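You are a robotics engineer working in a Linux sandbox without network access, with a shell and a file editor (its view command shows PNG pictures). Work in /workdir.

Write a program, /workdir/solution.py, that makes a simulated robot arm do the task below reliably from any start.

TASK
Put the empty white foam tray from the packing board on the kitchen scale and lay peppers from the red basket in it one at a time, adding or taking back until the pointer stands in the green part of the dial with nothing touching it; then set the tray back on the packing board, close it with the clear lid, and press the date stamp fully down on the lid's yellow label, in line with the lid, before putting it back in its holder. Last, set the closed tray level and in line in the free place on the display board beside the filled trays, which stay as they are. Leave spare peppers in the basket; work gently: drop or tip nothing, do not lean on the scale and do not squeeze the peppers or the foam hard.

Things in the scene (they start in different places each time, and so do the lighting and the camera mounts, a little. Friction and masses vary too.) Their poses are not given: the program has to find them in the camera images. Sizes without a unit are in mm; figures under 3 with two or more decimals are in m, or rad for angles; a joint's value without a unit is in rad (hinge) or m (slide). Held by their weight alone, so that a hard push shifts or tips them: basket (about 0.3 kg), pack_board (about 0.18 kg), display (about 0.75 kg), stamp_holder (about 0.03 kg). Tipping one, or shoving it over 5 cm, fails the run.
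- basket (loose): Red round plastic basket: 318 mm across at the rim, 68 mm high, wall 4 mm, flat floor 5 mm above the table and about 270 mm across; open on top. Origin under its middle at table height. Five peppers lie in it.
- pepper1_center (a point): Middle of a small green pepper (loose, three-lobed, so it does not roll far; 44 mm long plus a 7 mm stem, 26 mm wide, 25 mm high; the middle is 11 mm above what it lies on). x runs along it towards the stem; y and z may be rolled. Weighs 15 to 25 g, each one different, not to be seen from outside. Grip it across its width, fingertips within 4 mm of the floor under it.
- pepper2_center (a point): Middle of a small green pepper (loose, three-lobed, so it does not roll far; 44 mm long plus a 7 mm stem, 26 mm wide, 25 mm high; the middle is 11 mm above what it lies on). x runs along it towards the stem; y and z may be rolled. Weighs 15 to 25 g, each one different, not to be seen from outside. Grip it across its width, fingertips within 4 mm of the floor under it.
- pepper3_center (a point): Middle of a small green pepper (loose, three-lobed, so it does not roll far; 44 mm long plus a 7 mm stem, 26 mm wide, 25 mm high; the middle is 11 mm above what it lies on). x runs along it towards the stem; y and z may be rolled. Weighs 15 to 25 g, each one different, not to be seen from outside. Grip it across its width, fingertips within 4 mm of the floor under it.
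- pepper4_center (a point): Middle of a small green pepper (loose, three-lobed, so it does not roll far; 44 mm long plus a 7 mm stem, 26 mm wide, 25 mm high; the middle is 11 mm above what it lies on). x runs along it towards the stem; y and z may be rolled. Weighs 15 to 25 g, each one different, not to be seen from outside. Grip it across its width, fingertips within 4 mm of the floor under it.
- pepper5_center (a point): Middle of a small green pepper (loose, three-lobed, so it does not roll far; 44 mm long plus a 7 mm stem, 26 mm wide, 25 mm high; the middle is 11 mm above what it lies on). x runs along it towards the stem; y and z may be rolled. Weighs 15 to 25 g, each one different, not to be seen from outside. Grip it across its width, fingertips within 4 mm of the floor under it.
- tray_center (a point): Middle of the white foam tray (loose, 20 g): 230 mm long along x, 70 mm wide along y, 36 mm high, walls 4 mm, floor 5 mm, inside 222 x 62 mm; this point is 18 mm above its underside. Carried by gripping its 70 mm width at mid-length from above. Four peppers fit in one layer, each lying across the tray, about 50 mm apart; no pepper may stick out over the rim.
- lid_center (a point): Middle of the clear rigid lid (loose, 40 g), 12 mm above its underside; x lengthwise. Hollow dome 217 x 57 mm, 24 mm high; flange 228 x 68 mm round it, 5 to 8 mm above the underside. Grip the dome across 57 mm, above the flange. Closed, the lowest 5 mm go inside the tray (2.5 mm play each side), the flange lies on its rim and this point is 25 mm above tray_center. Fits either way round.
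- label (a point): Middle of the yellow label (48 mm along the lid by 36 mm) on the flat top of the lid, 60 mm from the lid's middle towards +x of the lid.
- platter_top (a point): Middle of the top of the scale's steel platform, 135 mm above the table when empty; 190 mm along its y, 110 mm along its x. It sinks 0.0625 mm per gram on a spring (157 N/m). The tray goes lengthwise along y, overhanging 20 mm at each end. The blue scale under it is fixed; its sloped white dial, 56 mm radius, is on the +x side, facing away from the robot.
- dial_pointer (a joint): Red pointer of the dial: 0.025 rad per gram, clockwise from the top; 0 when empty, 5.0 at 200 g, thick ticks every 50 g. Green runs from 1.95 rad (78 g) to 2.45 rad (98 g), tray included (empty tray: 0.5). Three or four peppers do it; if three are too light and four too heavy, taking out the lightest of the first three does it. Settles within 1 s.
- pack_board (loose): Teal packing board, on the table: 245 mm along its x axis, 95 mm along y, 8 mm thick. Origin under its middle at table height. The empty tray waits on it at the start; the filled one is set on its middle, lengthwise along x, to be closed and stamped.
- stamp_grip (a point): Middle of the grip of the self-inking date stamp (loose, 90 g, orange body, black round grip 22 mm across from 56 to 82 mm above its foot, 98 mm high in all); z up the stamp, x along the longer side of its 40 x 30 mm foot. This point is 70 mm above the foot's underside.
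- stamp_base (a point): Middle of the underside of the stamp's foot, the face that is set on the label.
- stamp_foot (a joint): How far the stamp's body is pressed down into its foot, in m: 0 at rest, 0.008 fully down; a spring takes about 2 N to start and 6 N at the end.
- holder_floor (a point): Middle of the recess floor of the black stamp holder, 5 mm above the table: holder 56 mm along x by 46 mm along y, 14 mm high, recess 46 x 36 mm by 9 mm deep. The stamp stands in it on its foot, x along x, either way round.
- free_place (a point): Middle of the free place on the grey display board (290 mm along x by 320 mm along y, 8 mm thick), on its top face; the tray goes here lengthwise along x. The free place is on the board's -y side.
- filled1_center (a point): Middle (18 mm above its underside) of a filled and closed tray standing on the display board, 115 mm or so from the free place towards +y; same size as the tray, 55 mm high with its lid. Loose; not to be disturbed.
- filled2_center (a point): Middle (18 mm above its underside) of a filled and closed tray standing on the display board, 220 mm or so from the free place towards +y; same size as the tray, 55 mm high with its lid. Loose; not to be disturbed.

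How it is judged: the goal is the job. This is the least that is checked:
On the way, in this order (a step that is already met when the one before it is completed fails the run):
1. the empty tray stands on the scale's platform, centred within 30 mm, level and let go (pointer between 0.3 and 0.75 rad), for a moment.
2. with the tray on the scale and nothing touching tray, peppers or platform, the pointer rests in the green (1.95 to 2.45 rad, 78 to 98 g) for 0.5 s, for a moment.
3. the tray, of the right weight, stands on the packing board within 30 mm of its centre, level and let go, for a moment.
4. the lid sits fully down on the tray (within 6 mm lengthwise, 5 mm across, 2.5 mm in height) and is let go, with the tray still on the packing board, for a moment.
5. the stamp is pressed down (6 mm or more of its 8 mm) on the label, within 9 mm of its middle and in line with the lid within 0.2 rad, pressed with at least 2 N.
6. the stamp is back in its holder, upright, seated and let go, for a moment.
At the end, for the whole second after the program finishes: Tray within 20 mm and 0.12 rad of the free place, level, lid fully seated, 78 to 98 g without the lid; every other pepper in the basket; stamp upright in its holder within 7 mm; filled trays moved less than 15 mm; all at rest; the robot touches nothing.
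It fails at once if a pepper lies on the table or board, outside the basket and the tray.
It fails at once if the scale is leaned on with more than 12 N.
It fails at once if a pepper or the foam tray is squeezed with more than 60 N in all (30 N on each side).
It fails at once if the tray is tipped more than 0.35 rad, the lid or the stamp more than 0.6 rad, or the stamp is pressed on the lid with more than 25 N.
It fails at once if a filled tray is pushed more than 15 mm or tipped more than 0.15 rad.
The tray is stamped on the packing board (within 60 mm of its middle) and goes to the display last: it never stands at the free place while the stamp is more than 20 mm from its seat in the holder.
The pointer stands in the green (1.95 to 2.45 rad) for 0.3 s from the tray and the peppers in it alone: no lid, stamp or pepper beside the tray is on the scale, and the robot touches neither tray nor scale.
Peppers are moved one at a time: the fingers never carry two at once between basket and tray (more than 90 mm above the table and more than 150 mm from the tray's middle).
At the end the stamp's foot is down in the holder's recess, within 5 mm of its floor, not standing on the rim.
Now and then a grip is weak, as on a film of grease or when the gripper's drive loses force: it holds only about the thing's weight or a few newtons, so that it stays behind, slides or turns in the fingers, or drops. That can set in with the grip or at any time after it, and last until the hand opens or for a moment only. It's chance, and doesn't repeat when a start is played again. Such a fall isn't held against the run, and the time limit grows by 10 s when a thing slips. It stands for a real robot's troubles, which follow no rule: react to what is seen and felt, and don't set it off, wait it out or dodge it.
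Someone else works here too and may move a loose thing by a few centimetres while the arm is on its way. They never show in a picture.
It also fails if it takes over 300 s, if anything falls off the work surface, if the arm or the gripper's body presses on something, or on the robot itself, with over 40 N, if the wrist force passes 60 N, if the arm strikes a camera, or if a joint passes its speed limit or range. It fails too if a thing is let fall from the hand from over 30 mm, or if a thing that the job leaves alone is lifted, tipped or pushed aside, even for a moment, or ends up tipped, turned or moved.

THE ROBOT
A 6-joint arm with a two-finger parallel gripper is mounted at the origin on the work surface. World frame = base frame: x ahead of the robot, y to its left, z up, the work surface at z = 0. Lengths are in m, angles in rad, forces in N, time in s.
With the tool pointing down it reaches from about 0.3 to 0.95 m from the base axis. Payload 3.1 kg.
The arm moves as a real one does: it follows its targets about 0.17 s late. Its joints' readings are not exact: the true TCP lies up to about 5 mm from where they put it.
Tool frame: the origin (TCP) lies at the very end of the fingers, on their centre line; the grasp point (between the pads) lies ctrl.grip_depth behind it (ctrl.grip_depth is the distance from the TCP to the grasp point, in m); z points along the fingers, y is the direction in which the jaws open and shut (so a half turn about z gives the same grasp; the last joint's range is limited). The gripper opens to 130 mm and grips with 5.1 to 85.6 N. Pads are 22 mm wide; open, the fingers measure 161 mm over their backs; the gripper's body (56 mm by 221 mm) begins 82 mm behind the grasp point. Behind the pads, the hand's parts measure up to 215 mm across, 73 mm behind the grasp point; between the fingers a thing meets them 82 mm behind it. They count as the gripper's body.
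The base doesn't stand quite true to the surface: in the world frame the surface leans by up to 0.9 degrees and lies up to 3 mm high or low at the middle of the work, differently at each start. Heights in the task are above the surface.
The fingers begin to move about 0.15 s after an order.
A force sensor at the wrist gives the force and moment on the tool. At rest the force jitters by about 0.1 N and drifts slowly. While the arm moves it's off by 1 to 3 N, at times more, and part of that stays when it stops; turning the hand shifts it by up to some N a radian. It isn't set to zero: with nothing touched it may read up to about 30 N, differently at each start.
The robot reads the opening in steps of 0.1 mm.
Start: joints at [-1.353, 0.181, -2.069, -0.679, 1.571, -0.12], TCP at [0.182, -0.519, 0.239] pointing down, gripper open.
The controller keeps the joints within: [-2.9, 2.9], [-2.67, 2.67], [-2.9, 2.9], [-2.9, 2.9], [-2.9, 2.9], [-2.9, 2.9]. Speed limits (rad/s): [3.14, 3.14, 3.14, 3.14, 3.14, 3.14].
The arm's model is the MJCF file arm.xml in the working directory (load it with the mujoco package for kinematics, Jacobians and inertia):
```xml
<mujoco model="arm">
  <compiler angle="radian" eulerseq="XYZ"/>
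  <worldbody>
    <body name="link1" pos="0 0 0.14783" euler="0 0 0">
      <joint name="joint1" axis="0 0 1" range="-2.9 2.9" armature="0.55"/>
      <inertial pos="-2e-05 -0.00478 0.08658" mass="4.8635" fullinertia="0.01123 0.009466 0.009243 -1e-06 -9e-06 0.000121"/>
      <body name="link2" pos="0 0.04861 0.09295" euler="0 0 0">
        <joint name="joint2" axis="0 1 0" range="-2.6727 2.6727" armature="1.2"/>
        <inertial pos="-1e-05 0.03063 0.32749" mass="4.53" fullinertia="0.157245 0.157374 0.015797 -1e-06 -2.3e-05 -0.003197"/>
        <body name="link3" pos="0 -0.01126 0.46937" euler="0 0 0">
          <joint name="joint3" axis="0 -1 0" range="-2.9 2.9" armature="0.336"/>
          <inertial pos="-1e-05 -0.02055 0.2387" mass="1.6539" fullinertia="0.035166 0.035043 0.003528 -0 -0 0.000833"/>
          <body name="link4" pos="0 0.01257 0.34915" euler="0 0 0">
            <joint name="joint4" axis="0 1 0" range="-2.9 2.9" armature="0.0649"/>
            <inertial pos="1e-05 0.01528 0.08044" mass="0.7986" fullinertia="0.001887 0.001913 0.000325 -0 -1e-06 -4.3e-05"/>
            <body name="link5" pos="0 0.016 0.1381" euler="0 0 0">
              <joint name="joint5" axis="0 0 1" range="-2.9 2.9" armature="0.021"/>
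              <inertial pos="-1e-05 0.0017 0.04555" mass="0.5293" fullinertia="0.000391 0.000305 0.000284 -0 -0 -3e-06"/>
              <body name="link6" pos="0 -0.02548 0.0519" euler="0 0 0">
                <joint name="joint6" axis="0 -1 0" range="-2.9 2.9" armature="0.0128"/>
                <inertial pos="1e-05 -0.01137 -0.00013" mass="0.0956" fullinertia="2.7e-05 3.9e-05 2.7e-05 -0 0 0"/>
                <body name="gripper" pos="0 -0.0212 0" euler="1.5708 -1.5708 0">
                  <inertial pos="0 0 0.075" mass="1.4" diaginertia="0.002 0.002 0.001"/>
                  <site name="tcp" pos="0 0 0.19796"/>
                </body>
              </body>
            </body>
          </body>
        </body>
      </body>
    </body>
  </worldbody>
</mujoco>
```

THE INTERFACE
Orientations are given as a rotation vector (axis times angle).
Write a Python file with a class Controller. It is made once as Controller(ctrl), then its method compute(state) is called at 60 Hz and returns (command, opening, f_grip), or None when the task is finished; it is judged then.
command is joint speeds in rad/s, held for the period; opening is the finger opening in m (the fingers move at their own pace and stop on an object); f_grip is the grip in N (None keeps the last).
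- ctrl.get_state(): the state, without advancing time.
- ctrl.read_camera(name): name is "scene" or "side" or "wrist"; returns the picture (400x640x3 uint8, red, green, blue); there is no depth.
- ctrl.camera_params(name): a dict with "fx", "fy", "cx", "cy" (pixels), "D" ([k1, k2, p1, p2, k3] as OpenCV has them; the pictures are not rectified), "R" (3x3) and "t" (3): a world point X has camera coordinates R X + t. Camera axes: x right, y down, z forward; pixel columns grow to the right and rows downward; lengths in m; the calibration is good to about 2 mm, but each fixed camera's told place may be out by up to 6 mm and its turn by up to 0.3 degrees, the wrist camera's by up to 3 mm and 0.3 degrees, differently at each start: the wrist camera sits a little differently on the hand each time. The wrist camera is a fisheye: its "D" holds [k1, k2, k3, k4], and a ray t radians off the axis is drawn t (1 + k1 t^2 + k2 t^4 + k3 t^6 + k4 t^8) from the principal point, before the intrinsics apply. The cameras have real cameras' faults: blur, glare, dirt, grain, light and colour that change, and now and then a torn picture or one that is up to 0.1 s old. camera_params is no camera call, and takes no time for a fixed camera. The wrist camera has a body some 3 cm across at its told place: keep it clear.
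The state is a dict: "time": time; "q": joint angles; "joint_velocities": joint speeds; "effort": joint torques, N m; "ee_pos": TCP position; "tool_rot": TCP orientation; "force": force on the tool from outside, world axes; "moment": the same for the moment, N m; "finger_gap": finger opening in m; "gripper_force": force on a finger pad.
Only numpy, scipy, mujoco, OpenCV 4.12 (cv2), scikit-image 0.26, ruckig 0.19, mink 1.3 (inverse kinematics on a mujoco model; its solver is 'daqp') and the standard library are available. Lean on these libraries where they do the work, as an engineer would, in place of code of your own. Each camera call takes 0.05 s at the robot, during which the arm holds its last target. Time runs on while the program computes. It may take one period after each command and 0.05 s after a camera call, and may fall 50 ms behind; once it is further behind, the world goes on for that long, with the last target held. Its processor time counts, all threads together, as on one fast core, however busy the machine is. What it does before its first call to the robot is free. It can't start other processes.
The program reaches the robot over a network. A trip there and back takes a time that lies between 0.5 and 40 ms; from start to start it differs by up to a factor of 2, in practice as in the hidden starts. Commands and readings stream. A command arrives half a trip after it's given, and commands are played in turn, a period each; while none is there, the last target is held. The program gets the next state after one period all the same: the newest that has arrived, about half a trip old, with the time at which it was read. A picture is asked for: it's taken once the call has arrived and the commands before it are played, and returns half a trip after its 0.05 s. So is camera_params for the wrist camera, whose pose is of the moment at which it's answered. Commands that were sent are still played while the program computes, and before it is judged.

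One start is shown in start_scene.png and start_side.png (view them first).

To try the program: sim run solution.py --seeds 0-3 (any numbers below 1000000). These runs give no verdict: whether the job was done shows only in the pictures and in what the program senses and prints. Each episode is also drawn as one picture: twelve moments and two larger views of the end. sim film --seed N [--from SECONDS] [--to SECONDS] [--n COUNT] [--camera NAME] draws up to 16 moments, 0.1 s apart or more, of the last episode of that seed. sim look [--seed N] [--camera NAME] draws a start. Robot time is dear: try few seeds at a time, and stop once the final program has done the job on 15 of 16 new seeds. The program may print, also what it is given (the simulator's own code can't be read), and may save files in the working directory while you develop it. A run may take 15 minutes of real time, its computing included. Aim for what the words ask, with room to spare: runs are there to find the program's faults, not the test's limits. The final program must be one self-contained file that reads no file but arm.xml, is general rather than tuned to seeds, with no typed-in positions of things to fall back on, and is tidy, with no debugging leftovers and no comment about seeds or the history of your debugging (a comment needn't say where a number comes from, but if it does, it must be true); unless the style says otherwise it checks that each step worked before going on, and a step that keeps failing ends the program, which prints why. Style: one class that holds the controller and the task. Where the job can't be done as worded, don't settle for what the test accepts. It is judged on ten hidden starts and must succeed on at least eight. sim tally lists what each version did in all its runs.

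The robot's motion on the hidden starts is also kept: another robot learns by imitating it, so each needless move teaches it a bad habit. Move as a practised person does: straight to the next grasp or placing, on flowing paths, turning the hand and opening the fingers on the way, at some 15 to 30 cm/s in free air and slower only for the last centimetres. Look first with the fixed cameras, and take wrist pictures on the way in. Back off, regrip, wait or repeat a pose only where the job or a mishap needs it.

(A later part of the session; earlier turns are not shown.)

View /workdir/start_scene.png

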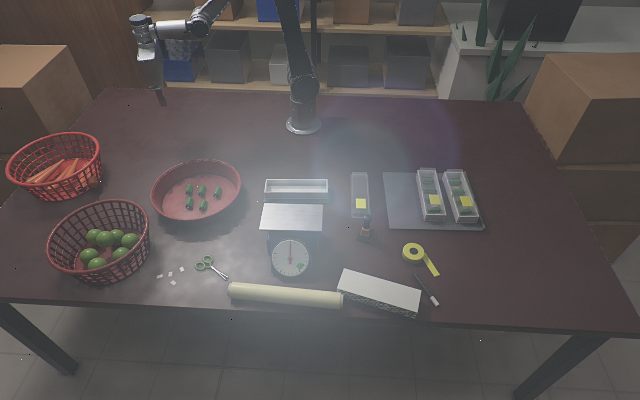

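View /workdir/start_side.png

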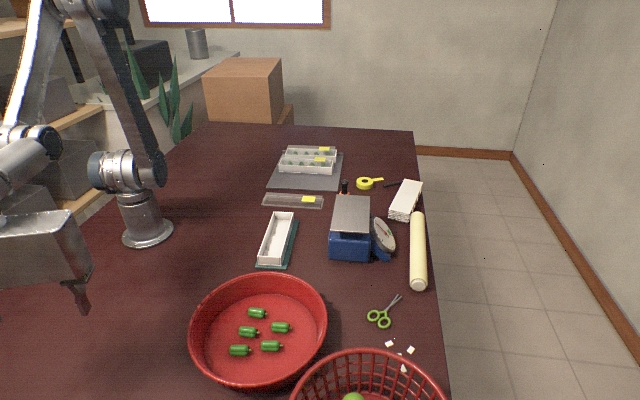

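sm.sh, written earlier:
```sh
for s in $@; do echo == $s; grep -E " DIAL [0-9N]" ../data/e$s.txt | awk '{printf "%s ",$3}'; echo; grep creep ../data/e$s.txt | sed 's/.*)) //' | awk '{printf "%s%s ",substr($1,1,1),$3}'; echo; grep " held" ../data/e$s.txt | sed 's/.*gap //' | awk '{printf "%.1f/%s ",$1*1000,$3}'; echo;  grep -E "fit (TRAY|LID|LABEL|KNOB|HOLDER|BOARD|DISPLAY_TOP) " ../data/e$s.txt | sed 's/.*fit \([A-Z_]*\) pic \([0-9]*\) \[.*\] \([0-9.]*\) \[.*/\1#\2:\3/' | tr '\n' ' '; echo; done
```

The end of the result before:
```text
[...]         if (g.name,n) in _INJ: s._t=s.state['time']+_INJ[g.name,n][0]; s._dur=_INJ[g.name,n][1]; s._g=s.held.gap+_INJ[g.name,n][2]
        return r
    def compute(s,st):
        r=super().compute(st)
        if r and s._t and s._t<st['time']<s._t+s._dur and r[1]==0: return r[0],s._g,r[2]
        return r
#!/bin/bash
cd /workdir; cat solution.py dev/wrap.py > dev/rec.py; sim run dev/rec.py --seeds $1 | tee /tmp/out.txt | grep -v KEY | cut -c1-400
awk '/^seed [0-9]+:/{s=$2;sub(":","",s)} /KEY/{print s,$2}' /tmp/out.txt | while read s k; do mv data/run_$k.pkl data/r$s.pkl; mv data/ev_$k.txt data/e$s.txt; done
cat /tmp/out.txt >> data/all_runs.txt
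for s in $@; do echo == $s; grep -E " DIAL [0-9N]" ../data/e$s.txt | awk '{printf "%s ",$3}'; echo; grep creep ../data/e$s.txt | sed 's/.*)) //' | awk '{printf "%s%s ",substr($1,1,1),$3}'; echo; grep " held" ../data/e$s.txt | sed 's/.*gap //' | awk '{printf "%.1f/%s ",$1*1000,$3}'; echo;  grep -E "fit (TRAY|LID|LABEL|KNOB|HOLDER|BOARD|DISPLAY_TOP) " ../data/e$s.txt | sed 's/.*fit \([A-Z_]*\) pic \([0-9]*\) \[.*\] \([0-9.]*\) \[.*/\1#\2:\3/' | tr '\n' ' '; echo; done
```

```bash
cd /workdir/dev; bash sm.sh 12 19 13; cat rv.py | head -30; for s in 12 19 13 14 15; do echo $s; grep -E "GRASP (lid|stamp|tray)|creep|fit (BOARD|FLANGE)| at " ../data/e$s.txt | grep -v pepper; done
```

```text
== 12
19.77 39.15 59.89 77.74 77.79 77.77 102.37 102.37 84.17 84.21 
T5.2 T3.3 T7.0 T6.3 T8.0 T12.1 T10.9 
70.1/15.9 25.0/7.9 25.0/8.1 25.0/8.0 25.0/8.7 25.0/8.0 70.1/16.0 56.8/20.0 56.8/20.0 25.9/30.0 70.1/15.9 
LID#1:0.88 TRAY#2:0.54 TRAY#2:1.00 TRAY#3:1.00 TRAY#6:0.75 TRAY#6:0.92 TRAY#8:0.88 TRAY#8:0.88 TRAY#10:0.90 TRAY#10:0.90 TRAY#11:0.96 TRAY#11:0.96 TRAY#14:0.89 TRAY#14:0.89 TRAY#15:0.93 TRAY#15:0.93 TRAY#19:0.93 TRAY#19:0.93 TRAY#21:1.00 TRAY#21:1.00 BOARD#21:1.00 BOARD#21:0.97 LID#22:0.52 LID#22:0.89 LID#22:0.86 LID#23:1.00 LID#23:1.00 LID#23:1.00 TRAY#24:1.00 TRAY#24:1.00 LABEL#24:1.00 LABEL#24:1.00 TRAY#25:0.98 TRAY#25:0.98 LABEL#25:1.00 LABEL#25:1.00 KNOB#26:0.84 LABEL#27:1.00 LABEL#27:1.00 HOLDER#28:0.57 HOLDER#28:0.67 TRAY#29:1.00 TRAY#29:1.00 DISPLAY_TOP#29:0.96 TRAY#32:1.00 TRAY#32:1.00 DISPLAY_TOP#32:0.95 
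== 19
19.50 39.83 54.92 74.26 74.42 74.46 97.12 97.07 81.08 81.27 
T3.5 T6.8 T5.0 T5.9 T8.5 T12.2 T10.8 
70.1/15.9 24.9/8.0 25.0/8.0 25.2/7.9 24.9/8.0 24.7/8.3 70.1/16.0 56.8/20.0 24.7/28.7 70.1/16.0 
LID#1:0.86 TRAY#2:1.00 TRAY#2:0.74 TRAY#3:1.00 TRAY#6:0.70 TRAY#6:0.32 TRAY#8:0.82 TRAY#8:0.82 TRAY#10:0.72 TRAY#10:0.40 TRAY#11:0.45 TRAY#11:0.43 TRAY#14:0.70 TRAY#14:0.24 TRAY#15:0.22 TRAY#15:0.16 TRAY#19:0.37 TRAY#19:0.39 TRAY#21:1.00 TRAY#21:1.00 BOARD#21:0.93 BOARD#21:0.93 LID#22:0.99 LID#22:0.99 LID#22:0.99 TRAY#23:1.00 TRAY#23:1.00 LABEL#23:1.00 LABEL#23:1.00 TRAY#24:1.00 TRAY#24:1.00 LABEL#24:0.86 LABEL#24:0.86 KNOB#25:0.91 LABEL#26:0.97 LABEL#26:1.00 HOLDER#27:0.67 HOLDER#27:0.69 TRAY#28:1.00 TRAY#28:1.00 DISPLAY_TOP#28:0.85 TRAY#31:1.00 TRAY#31:1.00 DISPLAY_TOP#31:0.98 
== 13
19.84 42.78 59.61 83.69 83.75 
T6.0 T6.4 T7.3 T11.1 T12.2 T6.1 
69.9/16.0 25.0/7.9 25.2/8.0 25.0/8.0 69.9/16.0 56.8/20.0 23.0/28.5 69.9/16.0 
LID#1:0.83 TRAY#2:0.67 TRAY#2:1.00 TRAY#3:1.00 TRAY#6:1.00 TRAY#6:1.00 TRAY#8:0.88 TRAY#8:0.88 TRAY#10:0.95 TRAY#10:0.95 TRAY#11:0.93 TRAY#11:0.93 TRAY#13:0.85 TRAY#13:0.85 BOARD#13:0.90 BOARD#13:0.86 LID#14:0.01 LID#14:0.95 LID#14:0.94 TRAY#15:1.00 TRAY#15:1.00 LABEL#15:1.00 LABEL#15:1.00 TRAY#16:1.00 TRAY#16:1.00 LABEL#16:0.75 LABEL#16:0.75 KNOB#17:0.78 LABEL#18:0.91 LABEL#18:0.91 HOLDER#19:0.87 HOLDER#19:0.87 TRAY#20:1.00 TRAY#20:1.00 DISPLAY_TOP#20:0.92 TRAY#23:1.00 TRAY#23:1.00 DISPLAY_TOP#23:0.91 
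import sys; sys.path.insert(0,'/workdir')
from util import save,pickle,glob
from solution import *
import solution as S, time
cv2.setNumThreads(1)
def load(seed):
    f=open('/workdir/data/r%s.pkl'%seed,'rb');pics=[];log=[]
    while 1:
        try:k,d=pickle.load(f)
        except Exception:break
        if k=='log':log+=d
        else:
            v=SimpleNamespace(**d);sh=v.image.shape[:2];v.image=np.float32(v.image)
            un=lambda b:np.unpackbits(b).reshape(sh)*np.uint8(255)
            v.free=un(v.free);v.bare=SimpleNamespace(**{**vars(v),'free':un(v.bare)});pics.append(v)
    return pics,log
def draw(v,items=None,s=1,txt=''):
    im=cv2.resize((v.image*np.where(v.free>0,1.25,.9)[...,None]).clip(0,255).astype(np.uint8),None,fx=s,fy=s,interpolation=cv2.INTER_CUBIC)
    for m,P in items if items is not None else [(getattr(S,f[0]),f[1]) for f in v.fits if f[0] not in('?','DIAL')]:
        for u in project(v,to_world(P,m.edges[:,:3])): cv2.circle(im,tuple(np.clip(((u+.5)*s-.5)*8,-1e5,1e5).astype(int).tolist()),9,(255,0,255),-1,cv2.LINE_AA,3)
    im=im[10*s:390*s,170*s:670*s] if v.name=='wrist' else im[10*s:390*s,70*s:570*s]
    im=im.copy();cv2.putText(im,txt,(5,370*s),0,.6,(0,255,255),2);return im
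def sheet(ims,n=4,name='a'):
    ims=ims+[ims[0]*0]*(-len(ims)%n);save(name,np.vstack([np.hstack(ims[i:i+n]) for i in range(0,len(ims),n)]))
if __name__=='__main__':
    pics,log=load(sys.argv[1]);idx=eval(sys.argv[2]) if len(sys.argv)>2 else range(2,len(pics))
    sheet([draw(pics[i],txt='%d t=%.1f'%(i,pics[i].time)) for i in idx if i<len(pics)],5 if len(idx)>16 else 4)
12
  4.46 GRASP tray [ 0.4615  0.0327  0.0123 -1.7233]
  8.72  at [ 0.6832  0.0167  0.1352 -1.4596]
 12.72  creep (2.0, np.float64(-0.004378847688772126)) True went 5.2 err [-0.5239  0.1876 -1.3118 -0.5049]
 16.43  at [ 0.692  -0.0555  0.1459  0.1109]
 23.62  at [0.6769 0.0906 0.1452 0.1121]
 31.14  at [ 0.6873 -0.0071  0.144   0.1105]
 39.55  at [0.6823 0.0421 0.1431 0.1129]
 46.44  creep (2.0, np.float64(0.00012790903772392538)) True went 3.3 err [ 0.392   1.1627 -1.3651  0.0063]
 46.74  at [ 0.5521 -0.2402  0.0114  0.0499]
 50.92   fit BOARD pic 21 [ 0.4562  0.029   0.0042 -1.6533] 1.00 [ 8. 23.]
 50.92   fit BOARD pic 21 [ 0.4562  0.0289  0.0042 -1.6534] 0.97 [ 8. 22.]
 50.92 GRASP tray [ 0.6835  0.0162  0.1352 -1.4591]
 55.49  creep (2.5, np.float64(0.012930364342575554)) True went 7.0 err [ 0.0266 -0.0715 -0.7479 -0.3867]
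 55.79  at [ 0.4557  0.0289  0.0097 -1.6537]
 58.04   fit FLANGE pic 22 [ 0.6313  0.2856  0.0076 -0.0701] 1.00 [ 8. 32.]
 58.04 GRASP lid [ 0.6312  0.2856  0.0076 -0.0697]
 60.91   fit FLANGE pic 23 [ 0.631   0.2865  0.0073 -0.0699] 1.00 [ 8. 34.]
 60.91 GRASP lid [ 0.631   0.2865  0.0073 -0.0688]
 66.81  creep (3.5, np.float64(0.0427917921129467)) True went 6.3 err [ 0.4256 -0.0407 -0.5357 -0.4884]
 67.11  at [ 0.4566  0.0291  0.0451 -1.6537]
 70.06 GRASP stamp [0.441  0.255  0.0126 0.1286]
 75.56  creep (8.5, np.float64(0.10521264432337843)) True went 8.0 err [ 0.6085  0.1015 -0.2184  0.8197]
 80.50  creep (2.5, np.float64(0.05431399429568169)) True went 12.1 err [ 0.561  -0.0191 -0.4846 -0.5577]
 80.80  at [0.4408 0.2551 0.0119 0.1282]
 83.15 GRASP tray [ 0.4567  0.0291  0.0117 -1.6529]
 88.89  creep (2.5, np.float64(0.015662630764223674)) True went 10.9 err [ 0.2911  0.1939 -0.5131 -1.7394]
 89.19  at [0.4725 0.4118 0.0102 0.0581]
19
  4.06 GRASP tray [ 0.4511 -0.0026  0.0065 -1.4188]
  8.35  at [ 0.6625  0.0434  0.1291 -1.5081]
 12.18  creep (2.0, np.float64(-0.012010945330531573)) True went 3.5 err [-0.5338  0.522  -1.5645 -1.0891]
 15.90  at [ 0.6677 -0.029   0.1364  0.0634]
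 23.13  at [0.6568 0.117  0.1365 0.057 ]
 30.67  at [0.6626 0.0192 0.1354 0.0572]
 39.19  at [0.6598 0.068  0.134  0.0564]
 46.86  creep (2.0, np.float64(-0.005302654958769336)) True went 6.8 err [-0.0243 -0.0523 -1.0424 -1.0559]
 47.16  at [ 0.5378 -0.2341  0.0027  0.0372]
 51.40   fit BOARD pic 21 [ 0.4533 -0.0029 -0.002  -1.4852] 0.93 [12. 26.]
 51.40   fit BOARD pic 21 [ 0.4533 -0.0029 -0.0019 -1.4845] 0.93 [12. 26.]
 51.40 GRASP tray [ 0.6586  0.0443  0.1309 -1.4821]
 55.67  creep (2.5, np.float64(0.006792034310064234)) True went 5.0 err [-0.0018 -0.4875 -0.7052 -0.9402]
 55.97  at [ 0.4529 -0.0033  0.0056 -1.4862]
 58.23   fit FLANGE pic 22 [0.6232 0.2728 0.0063 0.0863] 1.00 [ 8. 34.]
 58.23 GRASP lid [0.6232 0.2728 0.0064 0.0853]
 64.27  creep (3.5, np.float64(0.03648878446893368)) True went 5.9 err [ 0.3749 -0.0622 -0.4566  2.5804]
 64.57  at [ 0.4537 -0.0036  0.04   -1.4857]
 67.45 GRASP stamp [ 0.4486  0.2532  0.0114 -0.5285]
 73.20  creep (8.5, np.float64(0.09983465056367462)) True went 8.5 err [ 0.6205 -0.2162 -0.3959 -0.8118]
 78.28  creep (2.5, np.float64(0.05304823617230971)) True went 12.2 err [ 0.2454  0.1446 -0.5783  0.3836]
 78.58  at [ 0.4485  0.2535  0.0106 -0.5291]
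 80.75 GRASP tray [ 0.4537 -0.0035  0.0058 -1.4872]
 86.61  creep (2.5, np.float64(0.013972289760974834)) True went 10.8 err [ 0.3462  0.2318 -0.3765  0.8672]
 86.91  at [ 0.4297  0.4026  0.0089 -0.0374]
13
  4.01 GRASP tray [ 0.4473  0.0222  0.0106 -1.6354]
  8.28  at [ 0.6678  0.0442  0.1328 -1.6802]
 12.39  creep (2.0, np.float64(-0.006789536112470955)) True went 6.0 err [-0.0361  0.8564 -1.2503  0.0294]
 16.05  at [ 0.6606 -0.0276  0.1421 -0.1101]
 23.20  at [ 0.6772  0.1184  0.1406 -0.1079]
 30.80  at [ 0.6663  0.0211  0.14   -0.1064]
 33.90   fit BOARD pic 13 [ 0.4522  0.0268  0.0031 -1.5465] 0.90 [13. 25.]
 33.90   fit BOARD pic 13 [ 0.4522  0.0269  0.0031 -1.5467] 0.86 [12. 24.]
 33.90 GRASP tray [ 0.6676  0.0444  0.1309 -1.6781]
 38.40  creep (2.5, np.float64(0.01025648339019095)) True went 6.4 err [ 0.0543 -0.1868 -0.8272 -0.7664]
 38.70  at [ 0.4519  0.0266  0.0093 -1.5473]
 40.85   fit FLANGE pic 14 [0.6064 0.2303 0.0059 0.0652] 1.00 [ 8. 25.]
 40.85 GRASP lid [0.6065 0.2303 0.0059 0.0645]
 47.05  creep (3.5, np.float64(0.04175720144379608)) True went 7.3 err [ 0.1139  0.0292 -0.6704  1.2584]
 47.35  at [ 0.4521  0.0268  0.0443 -1.5493]
 50.22 GRASP stamp [0.4544 0.2648 0.0109 0.3149]
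 56.17  creep (8.5, np.float64(0.10303678175708438)) True went 11.1 err [ 0.4215  0.5272 -0.524   0.8596]
 61.19  creep (2.5, np.float64(0.052565536160810875)) True went 12.2 err [ 0.6708 -0.0704 -0.3904 -0.3993]
 61.49  at [0.4542 0.2648 0.0099 0.3145]
 63.89 GRASP tray [ 0.4524  0.0267  0.0109 -1.5497]
 69.16  creep (2.5, np.float64(0.014041534813259541)) True went 6.1 err [ 0.1908  0.2731 -0.6536 -0.3102]
 69.46  at [0.4617 0.4206 0.0129 0.0577]
14
  4.13 GRASP tray [ 0.4499  0.0398  0.0092 -1.3941]
  8.40  at [ 0.6772  0.0061  0.1332 -1.3956]
 12.14  creep (2.0, np.float64(-0.007166144860851426)) True went 2.6 err [-0.2592  0.3537 -1.4626 -2.8634]
 15.88  at [ 0.6894 -0.0679  0.1427  0.1719]
 23.16  at [0.665  0.0773 0.1419 0.1744]
 30.68  at [ 0.6814 -0.0189  0.1412  0.1752]
 39.14  at [0.6732 0.0296 0.1399 0.1762]
 46.67  creep (2.0, np.float64(0.0005669273512509711)) True went 5.0 err [ 0.4646  0.7498 -1.069   0.002 ]
 46.98  at [ 0.5674 -0.2647  0.0095  0.292 ]
 51.19   fit BOARD pic 21 [ 0.4564  0.041   0.0014 -1.4626] 1.00 [ 8. 18.]
 51.19   fit BOARD pic 21 [ 0.4564  0.041   0.0013 -1.4625] 0.96 [ 8. 17.]
 51.19 GRASP tray [ 0.6776  0.0064  0.1352 -1.3959]
 55.38  creep (2.5, np.float64(0.010084392048015471)) True went 3.6 err [ 0.0477 -0.1437 -0.5284 -0.2601]
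 55.68  at [ 0.4562  0.0409  0.0103 -1.4627]
 57.60   fit FLANGE pic 22 [ 0.4458  0.243   0.0026 -0.0697] 1.00 [ 8. 34.]
 57.60 GRASP lid [ 0.4458  0.243   0.0026 -0.0693]
 63.16  creep (3.5, np.float64(0.0401017567870362)) True went 7.5 err [ 0.924   0.0474 -0.2571 -0.1848]
 63.46  at [ 0.4577  0.0413  0.0421 -1.4599]
 66.46 GRASP stamp [0.6283 0.2775 0.0075 0.2034]
 72.54  creep (8.5, np.float64(0.10276460453313756)) True went 13.1 err [ 0.2662  0.204  -0.5405  0.5681]
 77.57  creep (2.5, np.float64(0.04922048490885228)) True went 12.1 err [ 0.2881  0.3447 -0.3495  0.4627]
 77.87  at [0.6286 0.2775 0.0068 0.2029]
 80.17 GRASP tray [ 0.4574  0.0409  0.0115 -1.4628]
 85.16  creep (2.5, np.float64(0.010734689464812975)) True went 6.0 err [ 0.8298 -0.6152 -0.6912 -1.7194]
 85.46  at [0.468  0.4148 0.0101 0.0508]
15
  4.32 GRASP tray [ 0.4607 -0.0091  0.0062 -1.6901]
  8.57  at [ 0.6678  0.0081  0.1288 -1.6663]
 12.60  creep (2.0, np.float64(-0.012284426414566809)) True went 6.4 err [-0.4769  0.2208 -1.3173 -0.5652]
 16.29  at [ 0.6614 -0.0642  0.1361 -0.0955]
 23.34  at [ 0.6758  0.0818  0.1374 -0.0907]
 30.73  at [ 0.6668 -0.0151  0.1386 -0.0899]
 39.07  at [ 0.6713  0.0336  0.1361 -0.0891]
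 42.15   fit BOARD pic 17 [ 0.4556 -0.0042 -0.0017 -1.585 ] 0.98 [14. 27.]
 42.15   fit BOARD pic 17 [ 0.4557 -0.0042 -0.0016 -1.5849] 1.00 [14. 28.]
 42.15 GRASP tray [ 0.668   0.008   0.1288 -1.6656]
 46.72  creep (2.5, np.float64(0.005811141734458219)) True went 7.2 err [-0.0057 -0.098  -0.8955 -0.5509]
 47.02  at [ 0.4551 -0.0042  0.0037 -1.5855]
 49.13   fit FLANGE pic 18 [0.4327 0.2564 0.0048 0.107 ] 1.00 [ 8. 34.]
 49.13 GRASP lid [0.4325 0.2565 0.0048 0.1079]
 54.70  creep (3.5, np.float64(0.03725259053966963)) True went 6.6 err [ 0.5827 -0.2993 -0.6617  0.25  ]
 55.00  at [ 0.4554 -0.004   0.0402 -1.5847]
 58.10 GRASP stamp [ 0.6131  0.2743  0.0098 -0.53  ]
 64.71  creep (8.5, np.float64(0.10119522262565524)) True went 14.2 err [ 0.2979 -0.0602 -0.5626  0.1967]
 69.97  creep (2.5, np.float64(0.05151484467944557)) True went 12.0 err [ 0.6155 -0.5415 -0.4137 -0.6741]
 70.27  at [ 0.6136  0.2741  0.0091 -0.5323]
 72.68 GRASP tray [ 0.4553 -0.004   0.0077 -1.5853]
 77.71  creep (2.5, np.float64(0.013220210084710079)) True went 2.8 err [ 0.4681  0.1613 -0.3693  0.3028]
 78.01  at [0.4712 0.4098 0.0153 0.0437]
```

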